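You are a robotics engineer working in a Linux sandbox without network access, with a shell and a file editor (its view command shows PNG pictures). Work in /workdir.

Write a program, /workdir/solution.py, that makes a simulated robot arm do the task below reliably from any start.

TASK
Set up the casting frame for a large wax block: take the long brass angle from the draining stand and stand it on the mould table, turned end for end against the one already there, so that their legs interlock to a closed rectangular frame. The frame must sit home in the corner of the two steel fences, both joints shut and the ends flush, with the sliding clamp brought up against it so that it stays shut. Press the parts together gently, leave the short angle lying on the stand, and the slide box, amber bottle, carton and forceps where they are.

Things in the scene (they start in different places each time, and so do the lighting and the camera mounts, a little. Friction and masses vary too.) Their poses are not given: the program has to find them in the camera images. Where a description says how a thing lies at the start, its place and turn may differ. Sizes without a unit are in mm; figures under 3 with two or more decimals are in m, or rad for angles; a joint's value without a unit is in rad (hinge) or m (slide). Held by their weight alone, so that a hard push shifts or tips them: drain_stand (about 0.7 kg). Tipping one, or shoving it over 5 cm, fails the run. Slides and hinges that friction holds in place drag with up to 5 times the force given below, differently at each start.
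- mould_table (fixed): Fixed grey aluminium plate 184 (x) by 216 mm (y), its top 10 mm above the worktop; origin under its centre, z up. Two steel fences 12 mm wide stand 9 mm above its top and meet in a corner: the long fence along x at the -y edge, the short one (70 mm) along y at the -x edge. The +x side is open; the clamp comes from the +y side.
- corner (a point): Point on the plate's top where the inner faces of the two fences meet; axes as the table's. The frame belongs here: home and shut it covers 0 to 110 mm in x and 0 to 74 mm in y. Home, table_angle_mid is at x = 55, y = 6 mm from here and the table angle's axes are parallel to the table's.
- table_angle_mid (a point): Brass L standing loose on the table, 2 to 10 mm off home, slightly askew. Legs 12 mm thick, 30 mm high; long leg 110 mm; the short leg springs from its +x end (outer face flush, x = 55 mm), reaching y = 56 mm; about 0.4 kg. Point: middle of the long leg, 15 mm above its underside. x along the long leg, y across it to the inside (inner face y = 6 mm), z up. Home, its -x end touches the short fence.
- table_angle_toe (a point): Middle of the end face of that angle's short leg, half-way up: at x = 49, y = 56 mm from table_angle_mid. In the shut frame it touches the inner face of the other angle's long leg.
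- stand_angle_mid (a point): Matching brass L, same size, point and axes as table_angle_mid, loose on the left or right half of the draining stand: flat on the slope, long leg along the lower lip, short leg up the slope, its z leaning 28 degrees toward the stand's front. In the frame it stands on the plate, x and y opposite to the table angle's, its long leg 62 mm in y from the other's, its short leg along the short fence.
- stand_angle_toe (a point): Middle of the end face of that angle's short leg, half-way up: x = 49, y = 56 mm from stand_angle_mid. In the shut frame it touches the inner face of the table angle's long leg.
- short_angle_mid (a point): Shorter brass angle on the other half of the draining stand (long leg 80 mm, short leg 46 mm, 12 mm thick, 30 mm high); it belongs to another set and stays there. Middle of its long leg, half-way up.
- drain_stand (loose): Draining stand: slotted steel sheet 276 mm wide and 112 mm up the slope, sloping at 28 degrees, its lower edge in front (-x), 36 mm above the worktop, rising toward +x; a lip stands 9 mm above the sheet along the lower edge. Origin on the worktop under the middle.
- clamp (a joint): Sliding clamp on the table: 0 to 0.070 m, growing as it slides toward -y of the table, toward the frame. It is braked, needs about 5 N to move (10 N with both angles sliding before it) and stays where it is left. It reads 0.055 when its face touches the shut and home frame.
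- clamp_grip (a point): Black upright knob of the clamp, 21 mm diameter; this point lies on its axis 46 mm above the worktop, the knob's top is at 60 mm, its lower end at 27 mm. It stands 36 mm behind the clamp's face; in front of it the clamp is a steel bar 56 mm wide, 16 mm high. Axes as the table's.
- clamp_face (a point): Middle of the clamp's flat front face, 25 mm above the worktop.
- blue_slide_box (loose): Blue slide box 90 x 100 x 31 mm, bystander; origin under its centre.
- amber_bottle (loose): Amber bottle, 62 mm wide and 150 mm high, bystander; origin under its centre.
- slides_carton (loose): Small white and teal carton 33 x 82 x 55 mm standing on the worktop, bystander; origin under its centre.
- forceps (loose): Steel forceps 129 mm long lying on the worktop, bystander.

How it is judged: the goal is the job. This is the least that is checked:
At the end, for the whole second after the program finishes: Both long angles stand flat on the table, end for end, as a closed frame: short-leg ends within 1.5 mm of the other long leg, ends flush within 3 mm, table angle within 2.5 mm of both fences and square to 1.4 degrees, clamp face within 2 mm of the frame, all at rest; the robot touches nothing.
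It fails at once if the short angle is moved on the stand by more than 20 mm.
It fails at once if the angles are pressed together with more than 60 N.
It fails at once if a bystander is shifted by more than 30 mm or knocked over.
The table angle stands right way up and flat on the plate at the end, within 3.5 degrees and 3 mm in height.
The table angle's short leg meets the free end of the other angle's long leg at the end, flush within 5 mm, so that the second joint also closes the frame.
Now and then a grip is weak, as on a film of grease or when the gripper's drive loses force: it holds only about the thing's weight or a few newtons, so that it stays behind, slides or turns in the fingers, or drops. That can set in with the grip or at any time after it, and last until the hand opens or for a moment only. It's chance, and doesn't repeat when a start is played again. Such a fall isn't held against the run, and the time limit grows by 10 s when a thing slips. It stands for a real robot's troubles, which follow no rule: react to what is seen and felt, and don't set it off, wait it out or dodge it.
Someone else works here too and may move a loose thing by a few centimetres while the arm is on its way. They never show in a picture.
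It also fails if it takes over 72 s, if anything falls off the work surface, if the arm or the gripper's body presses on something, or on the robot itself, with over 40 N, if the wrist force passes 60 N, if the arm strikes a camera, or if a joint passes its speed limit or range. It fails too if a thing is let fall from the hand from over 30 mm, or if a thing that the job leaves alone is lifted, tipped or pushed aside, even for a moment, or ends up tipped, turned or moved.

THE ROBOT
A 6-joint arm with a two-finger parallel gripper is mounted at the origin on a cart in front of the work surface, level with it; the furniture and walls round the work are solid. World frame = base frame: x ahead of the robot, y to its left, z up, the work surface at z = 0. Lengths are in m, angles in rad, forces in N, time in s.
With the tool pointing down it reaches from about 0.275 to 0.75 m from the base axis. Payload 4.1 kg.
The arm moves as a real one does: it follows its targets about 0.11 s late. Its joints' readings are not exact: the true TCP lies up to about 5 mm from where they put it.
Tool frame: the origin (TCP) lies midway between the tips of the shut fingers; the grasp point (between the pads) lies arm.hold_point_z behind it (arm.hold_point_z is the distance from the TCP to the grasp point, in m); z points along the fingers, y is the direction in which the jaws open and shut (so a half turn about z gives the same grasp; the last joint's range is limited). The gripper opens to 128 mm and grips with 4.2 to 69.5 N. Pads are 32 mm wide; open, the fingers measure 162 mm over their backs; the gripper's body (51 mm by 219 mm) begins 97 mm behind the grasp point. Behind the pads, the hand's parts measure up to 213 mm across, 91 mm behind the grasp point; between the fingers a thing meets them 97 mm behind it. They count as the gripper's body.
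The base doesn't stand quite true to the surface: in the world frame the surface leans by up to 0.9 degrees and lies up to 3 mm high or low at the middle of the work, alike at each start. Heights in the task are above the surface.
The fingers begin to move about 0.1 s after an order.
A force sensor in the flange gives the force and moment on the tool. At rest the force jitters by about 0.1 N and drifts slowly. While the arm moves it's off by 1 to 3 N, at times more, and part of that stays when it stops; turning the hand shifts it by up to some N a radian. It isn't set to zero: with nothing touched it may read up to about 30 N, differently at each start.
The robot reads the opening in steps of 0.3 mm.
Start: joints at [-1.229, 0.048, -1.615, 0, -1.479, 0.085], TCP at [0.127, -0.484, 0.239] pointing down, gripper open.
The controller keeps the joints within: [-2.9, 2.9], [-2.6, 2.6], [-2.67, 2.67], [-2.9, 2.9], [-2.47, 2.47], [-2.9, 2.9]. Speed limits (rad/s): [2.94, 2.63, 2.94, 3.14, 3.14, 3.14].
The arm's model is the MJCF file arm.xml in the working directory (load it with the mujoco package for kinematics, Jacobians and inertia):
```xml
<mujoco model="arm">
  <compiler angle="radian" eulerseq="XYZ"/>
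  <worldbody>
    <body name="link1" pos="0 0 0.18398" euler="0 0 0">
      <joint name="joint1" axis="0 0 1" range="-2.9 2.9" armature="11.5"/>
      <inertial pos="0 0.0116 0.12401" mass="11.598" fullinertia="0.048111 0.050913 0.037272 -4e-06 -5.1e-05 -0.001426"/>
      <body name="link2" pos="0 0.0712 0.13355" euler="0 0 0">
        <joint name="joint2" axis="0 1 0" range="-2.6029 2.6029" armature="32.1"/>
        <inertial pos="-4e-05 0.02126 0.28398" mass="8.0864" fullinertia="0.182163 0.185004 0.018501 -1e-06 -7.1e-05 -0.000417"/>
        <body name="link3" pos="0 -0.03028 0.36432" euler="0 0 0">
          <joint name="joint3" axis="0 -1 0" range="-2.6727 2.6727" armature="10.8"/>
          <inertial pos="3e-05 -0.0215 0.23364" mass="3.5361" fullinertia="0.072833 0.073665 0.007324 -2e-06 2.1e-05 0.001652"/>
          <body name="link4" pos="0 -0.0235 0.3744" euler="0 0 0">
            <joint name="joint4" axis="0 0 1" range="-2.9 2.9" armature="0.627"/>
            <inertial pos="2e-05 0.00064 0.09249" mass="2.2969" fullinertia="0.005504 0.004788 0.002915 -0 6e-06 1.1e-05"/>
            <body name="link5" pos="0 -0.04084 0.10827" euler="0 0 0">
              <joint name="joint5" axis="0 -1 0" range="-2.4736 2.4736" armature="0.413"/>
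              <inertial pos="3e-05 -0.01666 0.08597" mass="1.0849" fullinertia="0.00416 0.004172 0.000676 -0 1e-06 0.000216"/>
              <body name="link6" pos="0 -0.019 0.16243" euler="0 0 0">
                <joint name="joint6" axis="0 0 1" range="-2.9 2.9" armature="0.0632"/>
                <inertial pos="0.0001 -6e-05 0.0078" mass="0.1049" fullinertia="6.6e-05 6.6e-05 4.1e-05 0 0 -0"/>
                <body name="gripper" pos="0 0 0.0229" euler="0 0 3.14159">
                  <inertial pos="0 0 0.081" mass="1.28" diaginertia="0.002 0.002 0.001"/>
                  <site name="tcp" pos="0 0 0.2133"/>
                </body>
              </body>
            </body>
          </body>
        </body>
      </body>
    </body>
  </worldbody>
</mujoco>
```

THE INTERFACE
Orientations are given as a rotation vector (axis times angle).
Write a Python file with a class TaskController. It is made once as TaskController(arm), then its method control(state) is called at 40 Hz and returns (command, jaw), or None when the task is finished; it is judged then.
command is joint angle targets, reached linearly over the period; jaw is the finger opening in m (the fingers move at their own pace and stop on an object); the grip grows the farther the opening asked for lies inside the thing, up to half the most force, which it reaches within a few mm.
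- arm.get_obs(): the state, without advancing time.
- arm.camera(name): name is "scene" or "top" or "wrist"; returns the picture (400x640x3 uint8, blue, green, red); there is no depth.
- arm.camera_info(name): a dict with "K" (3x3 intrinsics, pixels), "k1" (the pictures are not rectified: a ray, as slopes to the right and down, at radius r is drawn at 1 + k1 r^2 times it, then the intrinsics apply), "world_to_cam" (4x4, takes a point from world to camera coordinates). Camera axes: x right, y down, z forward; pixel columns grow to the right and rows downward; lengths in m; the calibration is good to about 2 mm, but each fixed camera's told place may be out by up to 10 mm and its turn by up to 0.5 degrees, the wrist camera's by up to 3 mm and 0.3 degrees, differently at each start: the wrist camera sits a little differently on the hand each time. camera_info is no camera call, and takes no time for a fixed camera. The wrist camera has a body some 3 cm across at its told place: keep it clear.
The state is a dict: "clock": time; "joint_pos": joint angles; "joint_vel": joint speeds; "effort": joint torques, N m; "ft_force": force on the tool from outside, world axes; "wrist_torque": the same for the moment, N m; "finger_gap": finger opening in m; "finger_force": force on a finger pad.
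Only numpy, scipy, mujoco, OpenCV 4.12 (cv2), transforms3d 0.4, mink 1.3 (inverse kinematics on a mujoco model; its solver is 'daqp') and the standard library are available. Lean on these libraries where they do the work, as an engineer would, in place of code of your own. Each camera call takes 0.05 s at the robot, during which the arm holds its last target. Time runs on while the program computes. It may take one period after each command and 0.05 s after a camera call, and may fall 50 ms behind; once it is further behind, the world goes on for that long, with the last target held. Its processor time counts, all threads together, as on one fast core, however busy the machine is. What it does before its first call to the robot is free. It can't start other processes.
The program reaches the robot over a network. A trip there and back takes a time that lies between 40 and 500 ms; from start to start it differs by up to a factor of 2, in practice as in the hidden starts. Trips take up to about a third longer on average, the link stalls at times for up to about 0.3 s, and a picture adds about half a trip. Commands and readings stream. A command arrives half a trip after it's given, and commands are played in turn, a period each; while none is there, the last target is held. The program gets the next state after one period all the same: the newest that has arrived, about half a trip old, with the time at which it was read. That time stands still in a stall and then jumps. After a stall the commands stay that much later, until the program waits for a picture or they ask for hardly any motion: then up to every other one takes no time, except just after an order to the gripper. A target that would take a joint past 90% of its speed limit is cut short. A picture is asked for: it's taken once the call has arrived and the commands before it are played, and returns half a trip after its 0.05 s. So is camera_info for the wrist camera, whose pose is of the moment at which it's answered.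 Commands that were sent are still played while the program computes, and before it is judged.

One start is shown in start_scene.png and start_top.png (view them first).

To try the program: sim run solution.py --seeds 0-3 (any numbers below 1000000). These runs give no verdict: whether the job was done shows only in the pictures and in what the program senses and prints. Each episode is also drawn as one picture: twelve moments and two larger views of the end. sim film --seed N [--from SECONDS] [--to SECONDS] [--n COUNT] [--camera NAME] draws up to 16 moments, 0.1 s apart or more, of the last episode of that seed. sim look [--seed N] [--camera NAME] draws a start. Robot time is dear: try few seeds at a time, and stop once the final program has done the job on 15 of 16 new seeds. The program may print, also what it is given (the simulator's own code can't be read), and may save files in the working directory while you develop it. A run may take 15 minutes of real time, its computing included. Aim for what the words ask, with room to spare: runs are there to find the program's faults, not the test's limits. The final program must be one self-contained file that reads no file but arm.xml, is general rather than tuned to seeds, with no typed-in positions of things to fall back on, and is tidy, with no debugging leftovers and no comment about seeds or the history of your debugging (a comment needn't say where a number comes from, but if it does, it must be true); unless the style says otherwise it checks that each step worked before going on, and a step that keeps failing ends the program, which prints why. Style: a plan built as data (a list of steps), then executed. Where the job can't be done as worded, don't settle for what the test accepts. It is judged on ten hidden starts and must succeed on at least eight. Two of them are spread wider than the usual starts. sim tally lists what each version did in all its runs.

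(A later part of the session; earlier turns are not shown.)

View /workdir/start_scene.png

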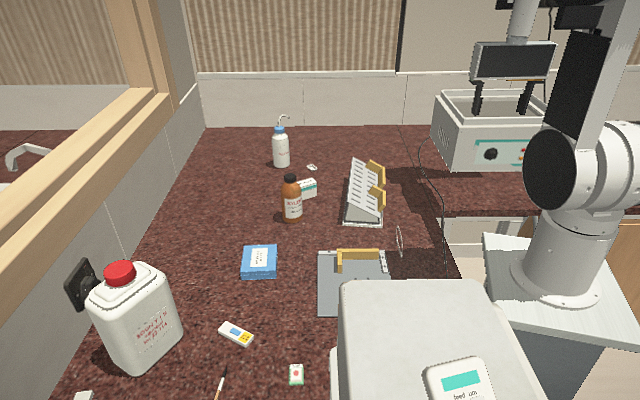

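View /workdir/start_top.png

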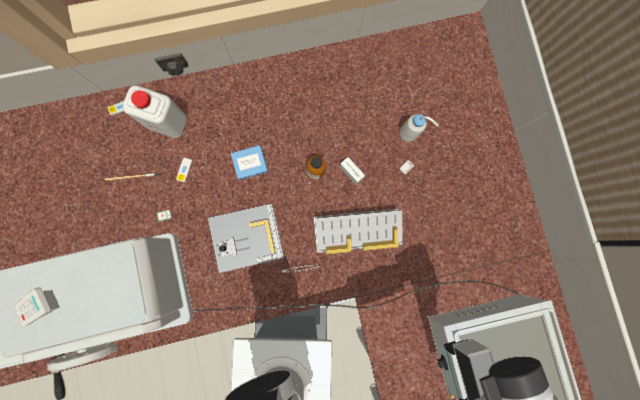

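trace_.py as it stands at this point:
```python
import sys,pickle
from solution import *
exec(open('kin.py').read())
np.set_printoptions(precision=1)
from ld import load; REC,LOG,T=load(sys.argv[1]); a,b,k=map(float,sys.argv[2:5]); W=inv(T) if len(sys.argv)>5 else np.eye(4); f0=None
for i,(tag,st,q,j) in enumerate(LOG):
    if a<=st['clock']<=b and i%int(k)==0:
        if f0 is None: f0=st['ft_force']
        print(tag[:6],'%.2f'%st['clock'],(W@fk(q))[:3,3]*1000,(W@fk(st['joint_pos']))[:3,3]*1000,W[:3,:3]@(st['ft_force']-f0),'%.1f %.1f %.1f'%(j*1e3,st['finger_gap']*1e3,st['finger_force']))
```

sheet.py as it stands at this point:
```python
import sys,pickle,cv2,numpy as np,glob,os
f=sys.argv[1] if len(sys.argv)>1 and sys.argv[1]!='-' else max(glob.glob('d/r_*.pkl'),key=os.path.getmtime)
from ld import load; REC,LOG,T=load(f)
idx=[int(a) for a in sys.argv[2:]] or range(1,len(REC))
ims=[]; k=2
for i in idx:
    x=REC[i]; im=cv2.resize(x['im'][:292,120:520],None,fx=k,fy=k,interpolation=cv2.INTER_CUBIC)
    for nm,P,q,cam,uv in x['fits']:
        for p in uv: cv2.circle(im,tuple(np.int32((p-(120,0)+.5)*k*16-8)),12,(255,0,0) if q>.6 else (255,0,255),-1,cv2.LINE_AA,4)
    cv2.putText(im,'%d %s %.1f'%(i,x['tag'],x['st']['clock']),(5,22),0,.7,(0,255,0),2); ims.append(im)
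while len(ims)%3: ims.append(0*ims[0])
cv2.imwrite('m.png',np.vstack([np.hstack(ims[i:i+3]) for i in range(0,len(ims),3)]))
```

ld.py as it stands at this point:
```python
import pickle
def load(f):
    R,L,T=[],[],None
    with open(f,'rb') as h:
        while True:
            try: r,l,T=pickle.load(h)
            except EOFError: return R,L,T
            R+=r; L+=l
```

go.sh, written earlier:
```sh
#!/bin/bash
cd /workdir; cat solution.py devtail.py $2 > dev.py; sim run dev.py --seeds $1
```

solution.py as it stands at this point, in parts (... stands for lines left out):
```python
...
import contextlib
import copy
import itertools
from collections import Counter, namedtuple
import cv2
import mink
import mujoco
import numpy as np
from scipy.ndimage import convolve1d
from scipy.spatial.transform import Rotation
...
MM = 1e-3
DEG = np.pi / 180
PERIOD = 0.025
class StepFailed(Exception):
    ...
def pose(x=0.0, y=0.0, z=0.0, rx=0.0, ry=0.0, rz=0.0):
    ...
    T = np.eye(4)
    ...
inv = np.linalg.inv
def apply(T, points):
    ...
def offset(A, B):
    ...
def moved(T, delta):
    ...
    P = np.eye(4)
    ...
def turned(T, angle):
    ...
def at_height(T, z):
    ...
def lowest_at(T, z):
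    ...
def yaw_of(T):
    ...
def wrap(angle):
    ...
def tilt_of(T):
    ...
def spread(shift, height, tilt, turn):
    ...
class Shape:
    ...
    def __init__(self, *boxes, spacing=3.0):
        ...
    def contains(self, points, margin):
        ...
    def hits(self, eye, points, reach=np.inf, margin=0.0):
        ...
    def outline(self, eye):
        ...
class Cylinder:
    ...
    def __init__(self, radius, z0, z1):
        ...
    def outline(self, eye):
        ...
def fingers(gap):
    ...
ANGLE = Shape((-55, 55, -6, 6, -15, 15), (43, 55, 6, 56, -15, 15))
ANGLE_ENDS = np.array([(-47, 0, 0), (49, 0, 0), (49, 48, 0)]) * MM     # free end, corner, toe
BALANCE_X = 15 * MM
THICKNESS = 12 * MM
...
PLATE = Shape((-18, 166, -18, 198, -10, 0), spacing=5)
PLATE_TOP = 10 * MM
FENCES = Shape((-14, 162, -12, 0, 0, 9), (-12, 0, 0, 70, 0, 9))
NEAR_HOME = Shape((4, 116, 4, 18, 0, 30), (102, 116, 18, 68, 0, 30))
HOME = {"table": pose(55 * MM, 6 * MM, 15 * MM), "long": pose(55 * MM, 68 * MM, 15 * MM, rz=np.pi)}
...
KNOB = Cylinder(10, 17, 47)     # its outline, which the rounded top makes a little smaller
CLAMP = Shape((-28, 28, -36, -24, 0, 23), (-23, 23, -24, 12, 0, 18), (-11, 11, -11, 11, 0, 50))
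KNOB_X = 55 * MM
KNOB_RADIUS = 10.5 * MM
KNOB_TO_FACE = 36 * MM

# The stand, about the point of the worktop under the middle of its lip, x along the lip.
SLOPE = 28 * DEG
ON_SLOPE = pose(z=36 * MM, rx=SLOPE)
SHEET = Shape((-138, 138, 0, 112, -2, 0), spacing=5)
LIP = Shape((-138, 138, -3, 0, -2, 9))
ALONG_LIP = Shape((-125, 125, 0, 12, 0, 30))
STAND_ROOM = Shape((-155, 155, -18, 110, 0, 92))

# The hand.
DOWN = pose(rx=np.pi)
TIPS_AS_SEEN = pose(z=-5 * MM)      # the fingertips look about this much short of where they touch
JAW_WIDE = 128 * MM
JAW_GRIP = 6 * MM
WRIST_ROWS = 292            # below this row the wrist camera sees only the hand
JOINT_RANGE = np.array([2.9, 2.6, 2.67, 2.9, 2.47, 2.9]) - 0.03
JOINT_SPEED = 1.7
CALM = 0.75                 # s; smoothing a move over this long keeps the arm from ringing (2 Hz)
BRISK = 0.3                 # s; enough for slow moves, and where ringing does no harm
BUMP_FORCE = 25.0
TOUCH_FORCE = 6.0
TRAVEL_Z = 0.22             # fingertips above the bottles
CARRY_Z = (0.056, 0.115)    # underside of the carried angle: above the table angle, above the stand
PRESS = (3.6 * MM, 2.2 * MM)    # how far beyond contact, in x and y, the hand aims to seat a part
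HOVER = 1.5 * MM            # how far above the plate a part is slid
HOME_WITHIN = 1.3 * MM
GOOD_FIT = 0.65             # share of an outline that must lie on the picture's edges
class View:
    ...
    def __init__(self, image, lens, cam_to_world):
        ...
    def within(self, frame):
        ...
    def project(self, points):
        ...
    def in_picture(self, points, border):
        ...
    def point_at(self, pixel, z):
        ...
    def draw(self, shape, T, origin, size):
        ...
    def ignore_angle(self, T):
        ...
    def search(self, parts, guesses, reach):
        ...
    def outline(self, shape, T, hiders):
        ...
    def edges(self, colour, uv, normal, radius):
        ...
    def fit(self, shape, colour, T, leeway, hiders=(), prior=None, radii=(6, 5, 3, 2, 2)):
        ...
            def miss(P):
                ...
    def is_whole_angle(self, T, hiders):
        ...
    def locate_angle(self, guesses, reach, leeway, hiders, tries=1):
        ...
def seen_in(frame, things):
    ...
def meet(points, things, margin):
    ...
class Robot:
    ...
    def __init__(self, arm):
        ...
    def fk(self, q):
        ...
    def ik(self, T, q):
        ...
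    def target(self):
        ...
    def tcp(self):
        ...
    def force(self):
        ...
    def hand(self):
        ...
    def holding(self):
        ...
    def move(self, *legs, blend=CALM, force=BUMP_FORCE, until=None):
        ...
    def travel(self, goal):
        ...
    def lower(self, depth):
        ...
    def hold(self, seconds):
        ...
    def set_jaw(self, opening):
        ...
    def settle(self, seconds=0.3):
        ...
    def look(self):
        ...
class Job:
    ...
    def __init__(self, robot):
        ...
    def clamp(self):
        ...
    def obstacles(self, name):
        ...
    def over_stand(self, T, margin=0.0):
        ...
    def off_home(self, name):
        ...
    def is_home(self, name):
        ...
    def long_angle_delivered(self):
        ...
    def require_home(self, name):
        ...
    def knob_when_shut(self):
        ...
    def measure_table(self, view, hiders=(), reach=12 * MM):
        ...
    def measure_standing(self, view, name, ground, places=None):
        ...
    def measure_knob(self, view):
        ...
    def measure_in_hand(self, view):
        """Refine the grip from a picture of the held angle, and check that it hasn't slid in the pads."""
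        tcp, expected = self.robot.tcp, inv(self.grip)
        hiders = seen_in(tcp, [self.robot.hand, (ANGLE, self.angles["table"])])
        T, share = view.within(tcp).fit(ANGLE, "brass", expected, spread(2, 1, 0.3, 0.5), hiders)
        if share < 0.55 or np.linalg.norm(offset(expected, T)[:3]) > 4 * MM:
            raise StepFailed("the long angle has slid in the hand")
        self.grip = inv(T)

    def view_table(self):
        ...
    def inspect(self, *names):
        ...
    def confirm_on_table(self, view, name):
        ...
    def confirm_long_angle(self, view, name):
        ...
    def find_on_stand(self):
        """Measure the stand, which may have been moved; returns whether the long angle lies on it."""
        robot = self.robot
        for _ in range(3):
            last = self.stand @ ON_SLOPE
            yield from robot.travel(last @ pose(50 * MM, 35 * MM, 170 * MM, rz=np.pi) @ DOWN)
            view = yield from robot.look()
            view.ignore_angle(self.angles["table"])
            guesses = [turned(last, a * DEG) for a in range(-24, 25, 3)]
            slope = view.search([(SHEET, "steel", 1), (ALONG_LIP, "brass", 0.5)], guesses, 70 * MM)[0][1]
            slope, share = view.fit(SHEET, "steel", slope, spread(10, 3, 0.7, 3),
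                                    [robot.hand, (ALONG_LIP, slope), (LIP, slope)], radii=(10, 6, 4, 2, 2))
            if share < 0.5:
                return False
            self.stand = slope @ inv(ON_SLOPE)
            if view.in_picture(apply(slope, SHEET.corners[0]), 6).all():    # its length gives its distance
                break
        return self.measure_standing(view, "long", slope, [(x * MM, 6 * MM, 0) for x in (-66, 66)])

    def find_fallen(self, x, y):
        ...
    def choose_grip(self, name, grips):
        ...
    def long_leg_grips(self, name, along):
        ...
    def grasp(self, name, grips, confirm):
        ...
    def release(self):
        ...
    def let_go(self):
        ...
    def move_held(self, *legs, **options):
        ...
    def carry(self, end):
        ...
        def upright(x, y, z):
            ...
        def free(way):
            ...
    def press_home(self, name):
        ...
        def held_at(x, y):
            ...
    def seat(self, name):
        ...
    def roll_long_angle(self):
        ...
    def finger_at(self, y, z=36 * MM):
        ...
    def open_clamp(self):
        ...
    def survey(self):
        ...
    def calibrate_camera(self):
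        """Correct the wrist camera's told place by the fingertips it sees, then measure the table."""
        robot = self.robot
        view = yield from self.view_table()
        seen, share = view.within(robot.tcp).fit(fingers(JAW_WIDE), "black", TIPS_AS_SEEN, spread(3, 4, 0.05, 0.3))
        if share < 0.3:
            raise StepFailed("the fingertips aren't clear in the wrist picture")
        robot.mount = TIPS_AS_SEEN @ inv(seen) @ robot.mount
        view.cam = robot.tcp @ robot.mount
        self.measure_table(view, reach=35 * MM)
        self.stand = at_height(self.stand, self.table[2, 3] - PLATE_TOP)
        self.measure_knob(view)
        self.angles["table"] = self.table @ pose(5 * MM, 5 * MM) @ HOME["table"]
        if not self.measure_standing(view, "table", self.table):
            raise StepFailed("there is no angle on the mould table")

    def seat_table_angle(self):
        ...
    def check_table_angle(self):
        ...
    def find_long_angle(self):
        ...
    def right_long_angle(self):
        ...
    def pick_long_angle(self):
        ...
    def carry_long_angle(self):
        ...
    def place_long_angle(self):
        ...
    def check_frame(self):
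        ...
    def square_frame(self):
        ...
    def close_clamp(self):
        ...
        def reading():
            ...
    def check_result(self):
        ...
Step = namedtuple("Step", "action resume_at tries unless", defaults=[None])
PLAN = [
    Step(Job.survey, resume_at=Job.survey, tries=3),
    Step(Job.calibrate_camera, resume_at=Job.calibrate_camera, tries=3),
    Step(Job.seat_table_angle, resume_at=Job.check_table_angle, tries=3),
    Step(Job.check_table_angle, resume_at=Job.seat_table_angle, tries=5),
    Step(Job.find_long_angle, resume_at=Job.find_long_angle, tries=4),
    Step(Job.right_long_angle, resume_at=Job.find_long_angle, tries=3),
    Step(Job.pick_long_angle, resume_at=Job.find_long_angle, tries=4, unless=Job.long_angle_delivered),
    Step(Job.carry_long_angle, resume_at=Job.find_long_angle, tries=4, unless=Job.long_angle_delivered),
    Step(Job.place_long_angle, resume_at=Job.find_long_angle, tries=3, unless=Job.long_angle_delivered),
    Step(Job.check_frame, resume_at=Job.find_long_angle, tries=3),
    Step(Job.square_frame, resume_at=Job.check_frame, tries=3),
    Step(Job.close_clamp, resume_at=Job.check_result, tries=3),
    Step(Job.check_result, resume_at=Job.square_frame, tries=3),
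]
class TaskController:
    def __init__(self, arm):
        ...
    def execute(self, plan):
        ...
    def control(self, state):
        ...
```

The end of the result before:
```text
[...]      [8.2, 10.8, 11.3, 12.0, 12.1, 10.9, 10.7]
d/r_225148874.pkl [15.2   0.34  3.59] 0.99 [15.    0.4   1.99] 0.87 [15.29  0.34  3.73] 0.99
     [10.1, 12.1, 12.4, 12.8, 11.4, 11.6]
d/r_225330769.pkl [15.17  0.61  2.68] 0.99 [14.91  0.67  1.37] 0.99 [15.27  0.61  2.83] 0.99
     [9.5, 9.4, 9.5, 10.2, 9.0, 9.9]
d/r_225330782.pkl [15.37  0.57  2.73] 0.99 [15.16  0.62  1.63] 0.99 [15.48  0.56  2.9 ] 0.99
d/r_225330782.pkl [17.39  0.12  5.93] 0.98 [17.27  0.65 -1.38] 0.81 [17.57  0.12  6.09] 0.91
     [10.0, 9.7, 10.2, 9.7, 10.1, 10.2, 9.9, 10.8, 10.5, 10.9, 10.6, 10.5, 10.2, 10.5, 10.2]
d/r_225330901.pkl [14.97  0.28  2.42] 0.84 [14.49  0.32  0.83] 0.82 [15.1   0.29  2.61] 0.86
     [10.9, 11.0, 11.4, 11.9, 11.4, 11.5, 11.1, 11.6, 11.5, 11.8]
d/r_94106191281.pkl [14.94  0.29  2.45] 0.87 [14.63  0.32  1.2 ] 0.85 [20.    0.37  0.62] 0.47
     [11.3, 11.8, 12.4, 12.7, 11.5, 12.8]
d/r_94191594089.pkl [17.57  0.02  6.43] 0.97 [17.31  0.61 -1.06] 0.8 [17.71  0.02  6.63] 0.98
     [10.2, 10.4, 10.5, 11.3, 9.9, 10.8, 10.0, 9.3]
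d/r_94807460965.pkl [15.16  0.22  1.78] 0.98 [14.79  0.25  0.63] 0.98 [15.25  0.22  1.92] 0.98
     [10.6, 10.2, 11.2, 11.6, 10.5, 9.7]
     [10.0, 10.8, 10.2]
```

```bash
cd /workdir; python - <<'E'
s=open('solution.py').read()
def rep(a,b,n=1):
    global s
    assert s.count(a)==n,(a,s.count(a)); s=s.replace(a,b)
rep('''spread(2, 1, 0.3, 0.5), hiders)
        if share < 0.55 or np.linalg.norm(offset(expected, T)[:3]) > 4 * MM:
            raise StepFailed("the long angle has slid in the hand")
        self.grip = inv(T)''','''spread(3, 3, 0.3, 0.5), hiders)
        if share < GOOD_FIT or np.linalg.norm(offset(expected, T)[:3]) > 7 * MM:
            raise StepFailed("the long angle has slid in the hand")
        self.grip = inv(at_height(T, expected[2, 3]))       # its depth is known better from the pick''')
open('solution.py','w').write(s)
E
rm d/r_225330782.pkl; ./go.sh 12-15
```

```text
seed 12: ran (46.35 s, 0.78 s of it while the program computed)
  peaks (forces smoothed over 0.04 s; joint_speed as a share of its limit): {'wrist_N': 23.38, 'joint_speed': 0.56}
  printed:
      log /workdir/d/r_24030642813.pkl
      [3.8] calibrate_camera fingers [ 1.92 -1.11 -5.66  0.05] table [508.3  209.7    9.57  -0.42  -0.03 -11.63] A [60.81  8.7  -1.64] knob 154.9 f0.73 p1.00 k1.00 a1.00
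      [11.4] check_table_angle A [55.35  5.91  0.21] p1.00 k1.00 a1.00
      [14.5] find_long_angle B [ 554.63 -259.48   55.33   28.15   -0.18  -96.23] on sheet [71.01  6.03 14.9  -0.21] stand moved [17.09 -0.58  3.02  3.96] s0.90 a1.00 a0.62
      [18.2] pick_long_angle B [ 555.43 -259.08   55.11   28.06   -0.18  -95.96] on sheet [70.53  6.59 14.35  0.03] stand moved [17.09 -0.58  3.02  3.96] a1.00
      [18.7] carry_long_angle inhand [15.16  0.    0.28  0.    0.    0.  ] a1.00
    18.7 s, carry_long_angle: the long angle slipped out of the hand.
      [21.4] find_long_angle B [ 553.29 -259.39   56.45   28.13   -0.19  -96.55] on sheet [70.64  6.21 14.88 -0.19] stand moved [17.6  -1.67  4.09  3.63] s0.96 a1.00 a0.62
      [25.0] pick_long_angle B [ 553.91 -258.84   55.83   28.03   -0.18  -96.43] on sheet [70.02  6.4  14.07 -0.09] stand moved [17.6  -1.67  4.09  3.63] a0.99
      [29.8] carry_long_angle inhand [15.13  0.3   0.26  0.1   0.04 -0.16] p1.00 a0.99 a1.00
      [36.6] check_frame A [55.26  5.69  0.24] B [55.07 67.94  0.12] knob 154.7 p1.00 k1.00 a0.99 a1.00
      clamp [-3.48 -0.91] 10.9 14.5
      clamp [-4.68 -1.03] 10.9 18.8
      [45.0] check_result A [55.32  5.73  0.18] B [55.21 67.76  0.09] knob 110.3 p1.00 k1.00 a0.99 a0.87
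    45.0 s: the frame is home, shut and clamped.
seed 13: ran (38.3 s, 0.68 s of it while the program computed)
  peaks (forces smoothed over 0.04 s; joint_speed as a share of its limit): {'wrist_N': 21.09, 'joint_speed': 0.57}
  printed:
      log /workdir/d/r_24801151710.pkl
      [3.5] calibrate_camera fingers [ 1.1   0.94 -4.76  0.03] table [436.32  65.05  10.99  -0.38  -0.17  -8.79] A [58.88 11.68 -2.01] knob 155.1 f0.78 p1.00 k1.00 a1.00
      [11.2] check_table_angle A [55.63  5.99  0.27] p1.00 k1.00 a0.99
      [14.4] find_long_angle B [ 542.12 -341.66   56.58   28.16   -0.05 -101.27] on sheet [64.64  5.87 14.86 -0.13] stand moved [10.57 -8.88  4.58 -1.15] s1.00 a0.99 a0.43
      [18.2] pick_long_angle B [ 542.28 -341.73   56.07   28.08   -0.05 -101.1 ] on sheet [64.68  5.79 14.33  0.02] stand moved [10.57 -8.88  4.58 -1.15] a1.00
      [22.7] carry_long_angle inhand [15.07  0.29  0.36  0.06  0.04 -0.16] p1.00 a1.00 a1.00
      [29.3] check_frame A [55.36  5.82  0.14] B [55.22 68.29  0.07] knob 154.9 p1.00 k1.00 a0.99 a0.90
      clamp [-3.55 -0.68] 12.4 19.3
      [36.9] check_result A [55.27  5.82  0.18] B [55.16 67.96  0.2 ] knob 110.4 p1.00 k1.00 a0.99 a0.87
    36.9 s: the frame is home, shut and clamped.
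seed 14: ran (39.47 s, 0.67 s of it while the program computed)
  peaks (forces smoothed over 0.04 s; joint_speed as a share of its limit): {'wrist_N': 18.85, 'joint_speed': 0.55}
  printed:
      log /workdir/d/r_24829467327.pkl
      [3.7] calibrate_camera fingers [-0.21  0.09 -4.14  0.02] table [556.74 149.14   9.78  -0.18   0.07  11.76] A [62.8  10.04  1.09] knob 160.2 f0.68 p1.00 k1.00 a1.00
      [11.2] check_table_angle A [55.54  5.81  0.22] p1.00 k1.00 a1.00
      [14.3] find_long_angle B [ 567.72 -193.47   54.37   27.96   -0.08  -85.93] on sheet [63.12  6.04 14.87 -0.12] stand moved [ 9.19 -4.96  2.26 -5.82] s1.00 a1.00 a0.63
      [18.0] pick_long_angle B [ 568.61 -193.11   54.12   27.87   -0.08  -85.79] on sheet [62.83  6.73 14.22  0.01] stand moved [ 9.19 -4.96  2.26 -5.82] a0.98
      [22.8] carry_long_angle inhand [15.18  0.46  0.14  0.09  0.04 -0.13] p1.00 a0.98 a1.00
      [29.5] check_frame A [55.33  5.9   0.03] B [55.14 68.57 -0.05] knob 160.6 p1.00 k0.98 a0.99 a1.00
      clamp [-3.99 -1.21] 12.1 14.1
      clamp [-5.19 -1.33] 12.1 18.5
      [38.1] check_result A [55.29  5.87  0.12] B [54.89 68.11 -0.04] knob 110.6 p1.00 k1.00 a0.99 a1.00
    38.1 s: the frame is home, shut and clamped.
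seed 15: ran (39.27 s, 0.62 s of it while the program computed)
  peaks (forces smoothed over 0.04 s; joint_speed as a share of its limit): {'wrist_N': 22.07, 'joint_speed': 0.56}
  printed:
      log /workdir/d/r_24944306021.pkl
      [3.6] calibrate_camera fingers [ 1.49 -3.14 -6.39  0.02] table [488.71  52.16   9.48  -0.32   0.2  -16.25] A [62.4   8.4  -0.54] knob 160.5 f0.58 p1.00 k1.00 a0.99
      [11.4] check_table_angle A [55.27  5.88  0.25] p1.00 k1.00 a0.99
      [14.2] find_long_angle B [ 406.75 -290.01   55.36   28.08   -0.04 -125.81] on sheet [67.02  5.83 14.88 -0.28] stand moved [ 5.1   1.22  3.31 -5.57] s1.00 a0.96 a0.63
      [17.9] pick_long_angle B [ 407.53 -289.94   55.05   28.     -0.04 -125.6 ] on sheet [66.51  6.21 14.32 -0.09] stand moved [ 5.1   1.22  3.31 -5.57] a1.00
      [22.0] carry_long_angle inhand [15.88  0.6   0.26  0.1   0.04 -0.27] p0.99 a0.99 a1.00
      [29.1] check_frame A [55.12  5.69  0.04] B [55.11 68.12  0.02] knob 160.3 p1.00 k1.00 a1.00 a1.00
      clamp [-3.79 -1.22] 12.9 13.7
      clamp [-4.99 -1.42] 12.9 19.8
      [37.9] check_result A [55.29  5.92  0.1 ] B [55.09 68.3   0.06] knob 110.8 p1.00 k0.98 a0.99 a0.87
    37.9 s: the frame is home, shut and clamped.
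seed 12 drawn, picture: /workdir/pics/film_24_12.png
seed 13 drawn, picture: /workdir/pics/film_24_13.png
seed 14 drawn, picture: /workdir/pics/film_24_14.png
seed 15 drawn, picture: /workdir/pics/film_24_15.png
4 run
```

```bash
cd /workdir; python trace_.py d/r_24030642813.pkl 17.8 19.4 2; cat > drop.py <<'E'

DROP_AT=float(open('/workdir/drop_at').read())
_T2=TaskController
class TaskController(_T2):
    k=0; when=None
    def control(s,st):
        out=_T2.control(s,st)
        if out is None: return None
        if TAG[0]=='carry_long_angle' or s.k: s.k+=1
        if s.when is None and s.k:
            s.when=int(40*(DROP_AT if DROP_AT>0 else np.random.default_rng(time.time_ns()).uniform(.7,3.4))); print('  DROP after %.2f'%(s.when/40))
        if s.k and s.when<=s.k<s.when+8: return out[0],0.0135
        return out
E
echo 1.25 > drop_at; ./go.sh 16 drop.py; echo 2.3 > drop_at; ./go.sh 17 drop.py
```

```text
pick_l 17.81 [ 554.1 -274.    54.7] [ 554.2 -274.2   55.3] [0. 0. 0.] 6.0 34.0 0.0
pick_l 17.85 [ 554.1 -274.    54.7] [ 554.2 -274.2   55.3] [ 0.1 -0.  -0.1] 6.0 34.0 0.0
pick_l 17.91 [ 554.1 -274.    54.7] [ 554.2 -274.2   55.3] [ 0.1  0.1 -0.1] 6.0 33.8 0.0
pick_l 17.95 [ 554.1 -274.    54.7] [ 554.2 -274.1   55.2] [0.1 0.4 0.2] 6.0 29.4 0.0
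pick_l 18.01 [ 554.1 -274.    54.7] [ 554.2 -274.1   55.1] [0.1 0.1 0.2] 6.0 19.2 0.0
pick_l 18.06 [ 554.1 -274.    54.7] [ 554.3 -274.2   55.2] [ 1.1  0.8 -1. ] 6.0 11.8 34.8
carry_ 18.18 [ 554.1 -274.    54.9] [ 554.4 -274.2   55.1] [-3.6  1.7  5.2] 6.0 11.8 34.8
carry_ 18.23 [ 554.1 -274.    55.6] [ 554.4 -274.2   55.1] [-2.7  1.5  4.5] 6.0 11.8 34.7
carry_ 18.28 [ 554.1 -274.    57.1] [ 554.4 -274.2   55.1] [-0.2  0.9  1.8] 6.0 12.0 19.2
carry_ 18.33 [ 554.1 -274.1   59.6] [ 554.4 -274.2   55.1] [-0.2  0.5  0.8] 6.0 12.0 17.9
carry_ 18.38 [ 554.1 -274.1   62.9] [ 554.4 -274.2   55.1] [ 0.6 -0.3 -0.6] 6.0 12.0 17.7
carry_ 18.43 [ 554.  -274.1   66.7] [ 554.3 -274.1   55.2] [ 1.3 -0.5 -1. ] 6.0 12.0 17.7
carry_ 18.48 [ 554.  -274.1   70.3] [ 553.9 -273.7   55.7] [ 2.   0.8 -1.7] 6.0 12.0 17.7
carry_ 18.53 [ 554.  -274.2   73.2] [ 553.  -273.2   57.3] [-1.5  0.2 -3.2] 6.0 12.0 17.7
carry_ 18.58 [ 554.  -274.2   75.3] [ 552.5 -272.9   60.1] [-1.2 -0.1 -2.6] 6.0 11.8 17.7
carry_ 18.62 [ 554.  -274.2   76.4] [ 552.5 -273.1   63.4] [-0.8 -0.3 -3.2] 6.0 11.8 17.7
carry_ 18.68 [ 554.  -274.2   76.8] [ 553.1 -273.5   68.1] [-1.3 -0.4 -2.7] 6.0 11.8 17.7
carry_ 18.73 [ 554.  -274.2   76.9] [ 554.3 -274.3   73.7] [-0.1  0.8  1.1] 26.0 8.7 0.0
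carry_ 18.78 [ 554.  -274.2   76.9] [ 555.5 -275.    77.7] [1.1 1.2 0.6] 26.0 6.9 0.0
carry_ 18.83 [ 554.  -274.2   76.9] [ 556.2 -275.4   80.1] [1.  1.1 1.2] 26.0 6.4 0.0
carry_ 18.88 [ 554.  -274.2   76.9] [ 556.2 -275.3   80.6] [0.5 0.2 1. ] 26.0 6.1 0.0
carry_ 18.93 [ 554.  -274.2   76.9] [ 555.8 -275.1   80. ] [ 1.  -0.1  1. ] 26.0 7.7 0.0
carry_ 18.98 [ 554.  -274.2   76.9] [ 555.3 -274.8   79. ] [ 1.1  0.4 -0.1] 26.0 14.6 0.0
carry_ 19.03 [ 554.  -274.2   77. ] [ 554.7 -274.5   77.9] [ 0.3 -0.1 -0.2] 26.0 21.8 0.0
carry_ 19.08 [ 553.8 -274.2   77.3] [ 554.2 -274.2   76.9] [-0.   0.4 -0.3] 26.0 24.6 0.0
carry_ 19.13 [ 553.2 -274.1   78.3] [ 553.9 -274.    76.3] [0.4 0.8 0.1] 26.0 25.6 0.0
carry_ 19.18 [ 552.3 -274.    80.1] [ 553.8 -274.    76.1] [ 0.5  1.1 -0.1] 26.0 25.9 0.0
carry_ 19.23 [ 550.8 -273.8   82.9] [ 553.6 -273.9   76. ] [0.6 0.9 0.1] 26.0 25.9 0.0
carry_ 19.28 [ 548.8 -273.6   86.7] [ 553.4 -273.7   76.1] [ 0.6  0.8 -0.4] 26.0 26.1 0.0
carry_ 19.32 [ 546.2 -273.3   91.6] [ 553.  -273.4   76.4] [ 1.1  1.  -0. ] 26.0 26.1 0.0
carry_ 19.38 [ 543.3 -273.    97.1] [ 551.7 -272.8   78. ] [ 1.6 -0.1 -0.3] 26.0 26.1 0.0
seed 16: ran (67.88 s, 1.49 s of it while the program computed)
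  peaks (forces smoothed over 0.04 s; joint_speed as a share of its limit): {'wrist_N': 17.46, 'joint_speed': 0.55}
  printed:
      log /workdir/d/r_75608740013.pkl
      [3.5] calibrate_camera fingers [-0.64 -1.17 -5.    0.07] table [498.98 102.75  10.5   -0.31   0.15  -5.79] A [62.57  8.07  1.71] knob 165.4 f0.72 p0.99 k0.95 a0.99
      [11.2] check_table_angle A [55.48  5.81  0.13] p1.00 k1.00 a1.00
      [14.3] find_long_angle B [593.69 -95.17  55.2   28.07  -0.23 -86.21] on sheet [-72.87   6.13  14.85   0.05] stand moved [3.04 3.22 3.45 3.76] s1.00 a1.00 a0.55
      [18.1] pick_long_angle B [593.68 -94.53  54.64  27.98  -0.23 -86.22] on sheet [-73.52   5.89  14.34   0.03] stand moved [3.04 3.22 3.45 3.76] a0.98
      DROP after 1.25
      [19.7] carry_long_angle inhand [15.09  0.    0.31  0.    0.    0.  ] a0.98
    19.7 s, carry_long_angle: the long angle slipped out of the hand.
      [23.0] find_long_angle B [519.61 -99.4   11.11  89.55  -1.11 -86.54] on sheet [-73.66 -80.1   10.96   0.17] stand moved [3.04 3.22 3.45 3.76] a1.00 a0.82 a0.74 a0.70 a0.62 a0.69 a1.00 a0.65 a1.00
      [51.2] check_frame A [55.07  6.04  0.2 ] B [60.83 74.29 -0.36] knob 165.1 p0.99 k0.97 a1.00 a1.00
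    Seating the long angle again, [5.9 6.7] mm off home.
      clamp [-3.47 -0.81] 10.8 16.1
      [66.5] check_result A [54.98  5.82  0.03] B [54.89 68.13 -0.07] knob 110.5 p0.99 k1.00 a1.00 a0.89
    66.5 s: the frame is home, shut and clamped.
seed 16 drawn, picture: /workdir/pics/film_25_16.png
1 run
seed 17: ran (48.34 s, 0.9 s of it while the program computed)
  peaks (forces smoothed over 0.04 s; joint_speed as a share of its limit): {'wrist_N': 22.87, 'joint_speed': 0.55}
  printed:
      log /workdir/d/r_57074231943.pkl
      [3.5] calibrate_camera fingers [ 2.68 -1.28 -5.37  0.13] table [559.08 -33.65  11.96  -0.65   0.05  -5.15] A [59.71  9.35  0.61] knob 157.0 f0.74 p1.00 k1.00 a1.00
      [10.9] check_table_angle A [55.17  5.95  0.08] p1.00 k1.00 a1.00
      [13.8] find_long_angle B [ 463.09 -381.07   61.4    28.3     0.03 -110.84] on sheet [69.62  7.36 14.9  -0.42] stand moved [10.32  9.3   8.6  -0.46] s0.71 a0.93 a0.49
      [17.6] pick_long_angle B [ 464.57 -381.63   61.1    28.21    0.04 -110.49] on sheet [69.63  8.62 13.88 -0.12] stand moved [10.32  9.3   8.6  -0.46] a0.88
      DROP after 2.30
      [20.3] carry_long_angle inhand [15.   0.   0.4  0.   0.   0. ] a0.88
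    20.3 s, carry_long_angle: the long angle slipped out of the hand.
      [23.6] find_long_angle B [ 440.97 -145.82   20.82   -0.36   -1.59 -108.8 ] on sheet [-143.16 -102.23   28.6     2.14] stand moved [10.32  9.3   8.6  -0.46] a1.00 a1.00 a1.00 a0.64 a0.64 a0.64 a0.60 a0.60 a0.40 a1.00
      [28.1] pick_long_angle B [ 441.91 -146.22   18.17    0.24   -1.59 -108.73] on sheet [-143.13 -102.59   25.79    2.2 ] stand moved [10.32  9.3   8.6  -0.46] a1.00
      [31.7] carry_long_angle inhand [14.81  0.26  0.24  0.1   0.03 -0.11] p0.99 a0.98 a1.00
      [38.3] check_frame A [55.11  5.66 -0.11] B [55.12 68.14  0.06] knob 156.9 p1.00 k1.00 a1.00 a0.89
      clamp [-4.05 -0.61] 12.2 17.0
      clamp [-5.25 -0.7 ] 12.2 21.0
      [46.9] check_result A [55.26  5.68  0.04] B [55.19 67.84 -0.08] knob 110.2 p1.00 k1.00 a0.99 a0.99
    46.9 s: the frame is home, shut and clamped.
seed 17 drawn, picture: /workdir/pics/film_26_17.png
1 run
```

```bash
cd /workdir; sim film --seed 16 --from 19 --to 52 --n 16 --camera scene; python sheet.py d/r_57074231943.pkl 4 5 6; cp m.png m2.png; python sheet.py d/r_75608740013.pkl 6 7 8 9 10 11 12
```

View /workdir/m.png

View /workdir/m2.png

```text
picture: /workdir/pics/part_3_16.png
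```

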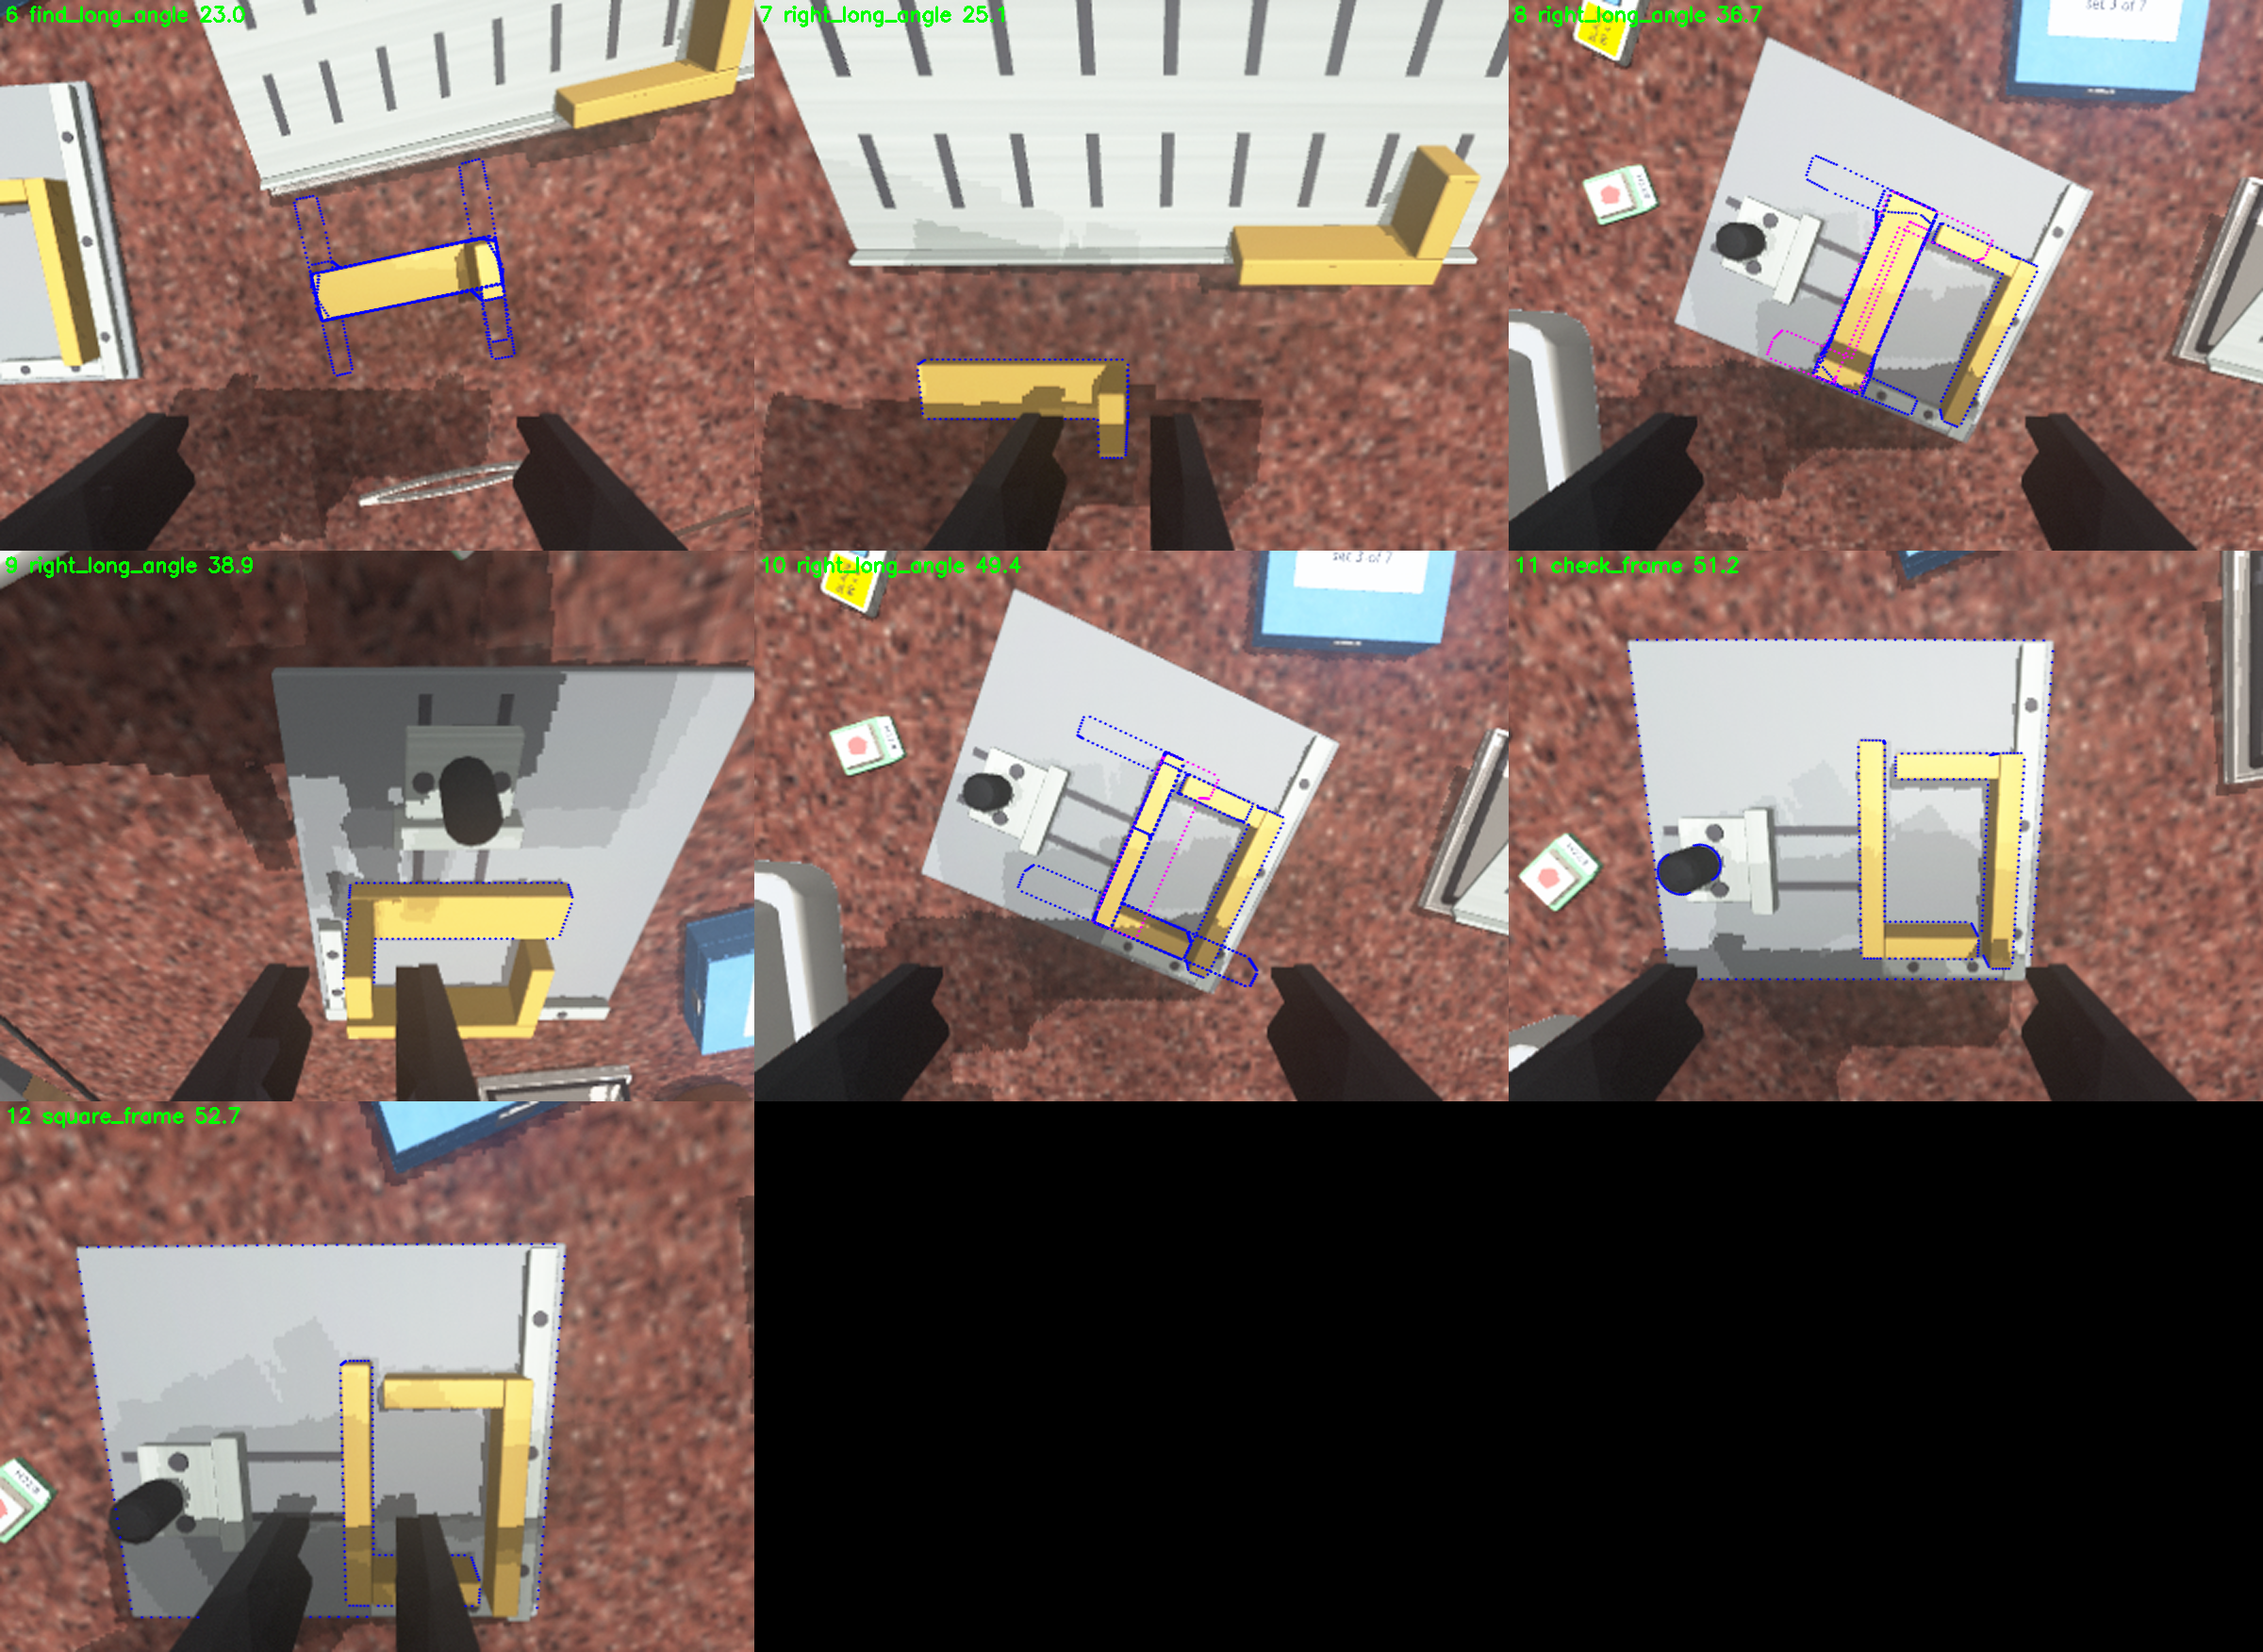

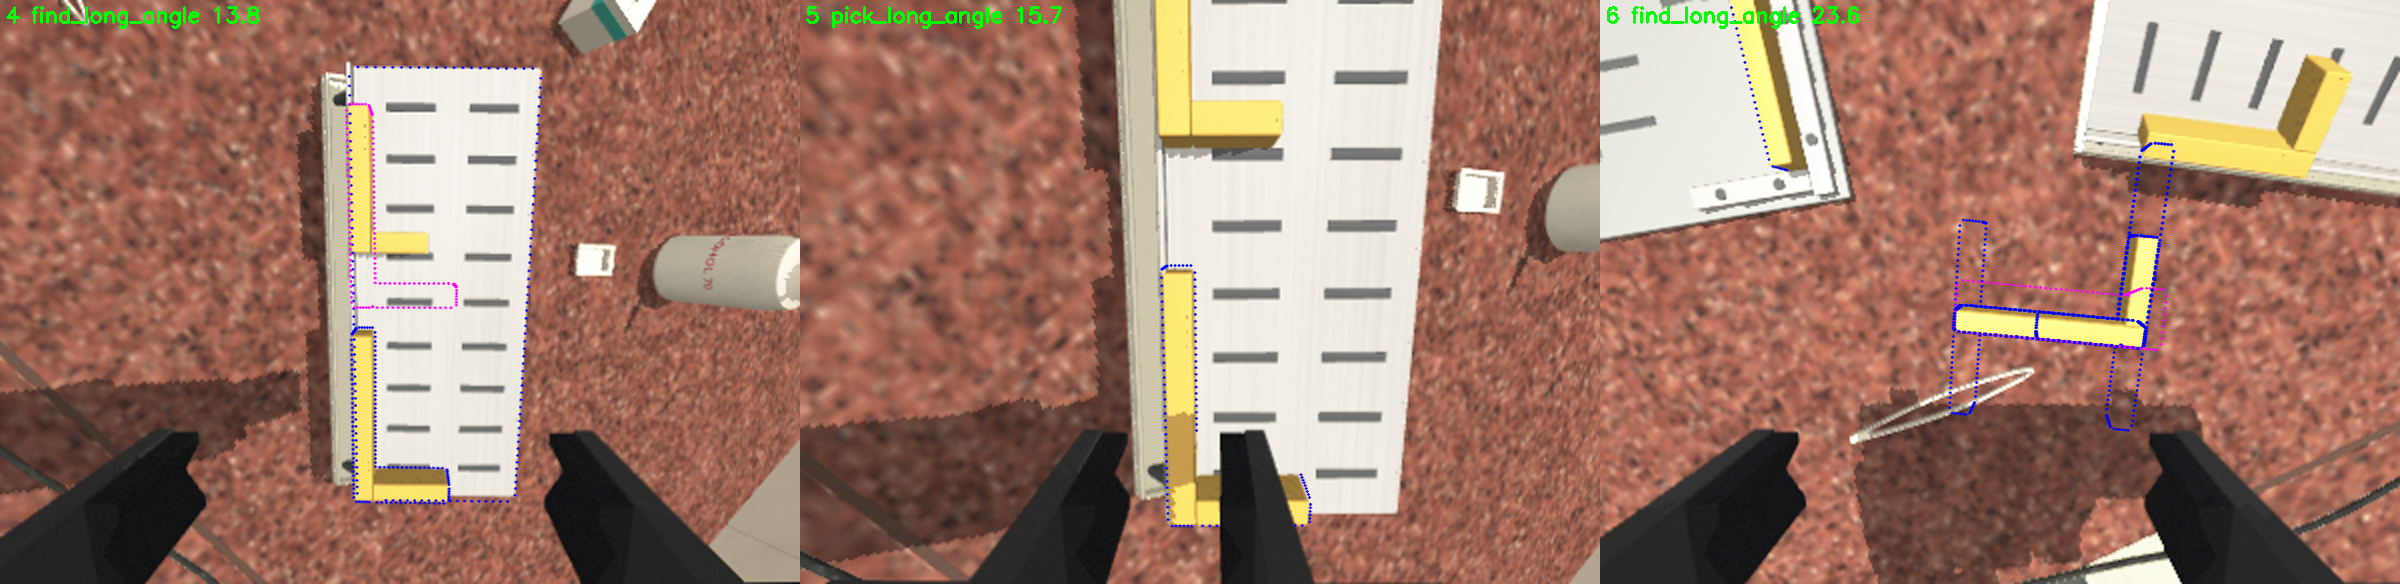

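```bash
cd /workdir; python - <<'E'
s=open('solution.py').read()
def rep(a,b,n=1):
    global s
    assert s.count(a)==n,(a,s.count(a)); s=s.replace(a,b)
rep("SHEET = Shape((-138, 138, 0, 112, -2, 0), spacing=5)","SHEET = Shape((-138, 138, 0, 112, -2, 0))")
rep("STAND_ROOM =","LOWER_SHEET = Shape((-150, 150, -10, 64, -8, 30))      # where the lip and the angles may cover its outline\nSTAND_ROOM =")
rep('''            slope, share = view.fit(SHEET, "steel", slope, spread(10, 3, 0.7, 3),
                                    [robot.hand, (ALONG_LIP, slope), (LIP, slope)], radii=(10, 6, 4, 2, 2))''',
'''            slope, share = view.fit(SHEET, "steel", slope, spread(10, 3, 0.5, 3),
                                    [robot.hand, (LOWER_SHEET, slope)], radii=(10, 6, 4, 2, 2))''')
rep('''        self.stand = at_height(self.stand, self.table[2, 3] - PLATE_TOP)
''','''        self.stand = self.table @ at_height(inv(self.table) @ self.stand, -PLATE_TOP)
''')
open('solution.py','w').write(s)
E
cat > t13.py <<'E'
from solution import *
from ld import load
import glob
np.set_printoptions(precision=2,suppress=True,linewidth=170)
def show(T): return np.r_[T[:3,3]*1000,Rotation.from_matrix(T[:3,:3]).as_euler('xyz',degrees=True)].round(2)
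for f in sorted(glob.glob('d/r_*.pkl')):
  REC,LOG,T=load(f)
  for x in REC:
    k=[a for a in x['fits'] if a[0]=='sheet']
    if k:
      tb=[a for a in REC[1]['fits'] if a[0]=='plate'][0][1]
      v=View(x['im'],x['lens'],x['cam']); tcp=x['cam']@inv(x['mount']); st=k[0][1]@inv(ON_SLOPE); o=[]
      for dz,dx,da in((0,0,0),(3,8,1.4),(-3,-8,-1.4)):
        st0=tb@at_height(inv(tb)@pose(st[0,3]+dx*MM,st[1,3],0,rz=yaw_of(st)+da*DEG),-PLATE_TOP+dz*MM); last=st0@ON_SLOPE
        sl=v.search([(SHEET,"steel",1),(ALONG_LIP,"brass",.5)],[turned(last,a*DEG) for a in range(-24,25,3)],.07)[0][1]
        sl,q=v.fit(SHEET,'steel',sl,spread(10,3,.5,3),[(fingers(.128),tcp),(LOWER_SHEET,sl)],radii=(10,6,4,2,2))
        B,qb=v.within(sl).locate_angle([pose(a,.006,.015) for a in(-.066,.066)],.012,spread(10,.5,.2,4),[(LIP,np.eye(4))],2)
        o+=[np.r_[show(sl@inv(ON_SLOPE))[2]-(st0[2,3]*1e3-dz),B[1,3]*1e3,q,qb]]
      print(f[-10:],'old %.1f'%(st[2,3]*1e3),'plane %.1f'%(st0[2,3]*1e3-dz),*o)
rng=np.random.default_rng(0)
for w in(1,1.3,1.6):
  n=200000; U=lambda c,h: c+h*w*rng.uniform(-1,1,n)
  tx,ty,yaw,bx,by=U(.6,.09),U(.16,.13),U(0,.3),U(.77,.055),U(-.03,.055)
  c,s=np.cos(yaw),np.sin(yaw); x=(c*(bx-tx)+s*(by-ty))*1e3+74; y=(-s*(bx-tx)+c*(by-ty))*1e3+90
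  dist=lambda x0,x1,y0,y1: np.hypot(np.maximum(0,np.maximum(x0-x,x-x1)),np.maximum(0,np.maximum(y0-y,y-y1)))
  ok=dist(-18,166,-18,198)>50
  print(w,[(g,np.mean(dist(g-26,g+31,-104,120)[ok]<24).round(4)) for g in(37,25,0)])
E
python t13.py
```

```text
148782.pkl old 3.9 plane 0.4 [3.3  5.65 1.   0.88] [3.59 5.63 1.   0.88] [3.01 5.67 1.   0.88]
148874.pkl old 4.5 plane 1.2 [3.32 5.65 1.   0.88] [3.56 5.62 1.   0.88] [3.01 5.67 1.   0.88]
330769.pkl old 3.4 plane 0.7 [2.07 5.71 1.   1.  ] [2.36 5.7  1.   1.  ] [1.79 5.73 1.   1.  ]
330901.pkl old 4.5 plane 2.0 [2.14 5.82 1.   1.  ] [2.48 5.81 1.   1.  ] [1.86 5.83 1.   1.  ]
642813.pkl old 3.0 plane 2.4 [1.21 5.97 1.   1.  ] [1.65 5.98 1.   1.  ] [0.79 5.96 1.   1.  ]
642813.pkl old 4.1 plane 2.4 [1.52 5.99 1.   1.  ] [1.9  5.99 1.   1.  ] [1.18 6.01 1.   1.  ]
151710.pkl old 4.6 plane 3.6 [1.32 5.83 0.99 0.97] [1.64 5.83 0.99 0.96] [1.01 5.84 0.99 0.99]
467327.pkl old 2.3 plane 0.7 [1.49 5.98 1.   1.  ] [1.79 5.96 1.   1.  ] [1.14 5.98 1.   1.  ]
306021.pkl old 3.3 plane 1.0 [2.48 5.75 1.   0.93] [2.79 5.73 1.   0.92] [2.1  5.72 1.   0.92]
231943.pkl old 8.6 plane 5.3 [-0.11  5.73  1.    1.  ] [0.26 5.72 1.   1.  ] [-0.47  5.74  1.    1.  ]
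740013.pkl old 3.5 plane 1.6 [2.08 6.22 1.   1.  ] [2.48 6.32 1.   1.  ] [1.69 6.12 1.   1.  ]
191281.pkl old 5.3 plane 2.0 [2.87 5.8  1.   1.  ] [3.16 5.79 1.   1.  ] [2.59 5.81 1.   1.  ]
594089.pkl old -0.2 plane 2.7 [0.02 5.17 1.   0.9 ] [2.75 6.19 1.   0.82] [-2.96  4.04  1.    0.88]
460965.pkl old 3.5 plane 3.8 [-0.23  5.95  1.    0.96] [2.75 7.15 1.   0.93] [-0.56  5.89  1.    0.98]
1 [(37, np.float64(0.002)), (25, np.float64(0.0009)), (0, np.float64(0.0))]
1.3 [(37, np.float64(0.0087)), (25, np.float64(0.006)), (0, np.float64(0.0024))]
1.6 [(37, np.float64(0.0146)), (25, np.float64(0.012)), (0, np.float64(0.0073))]
```

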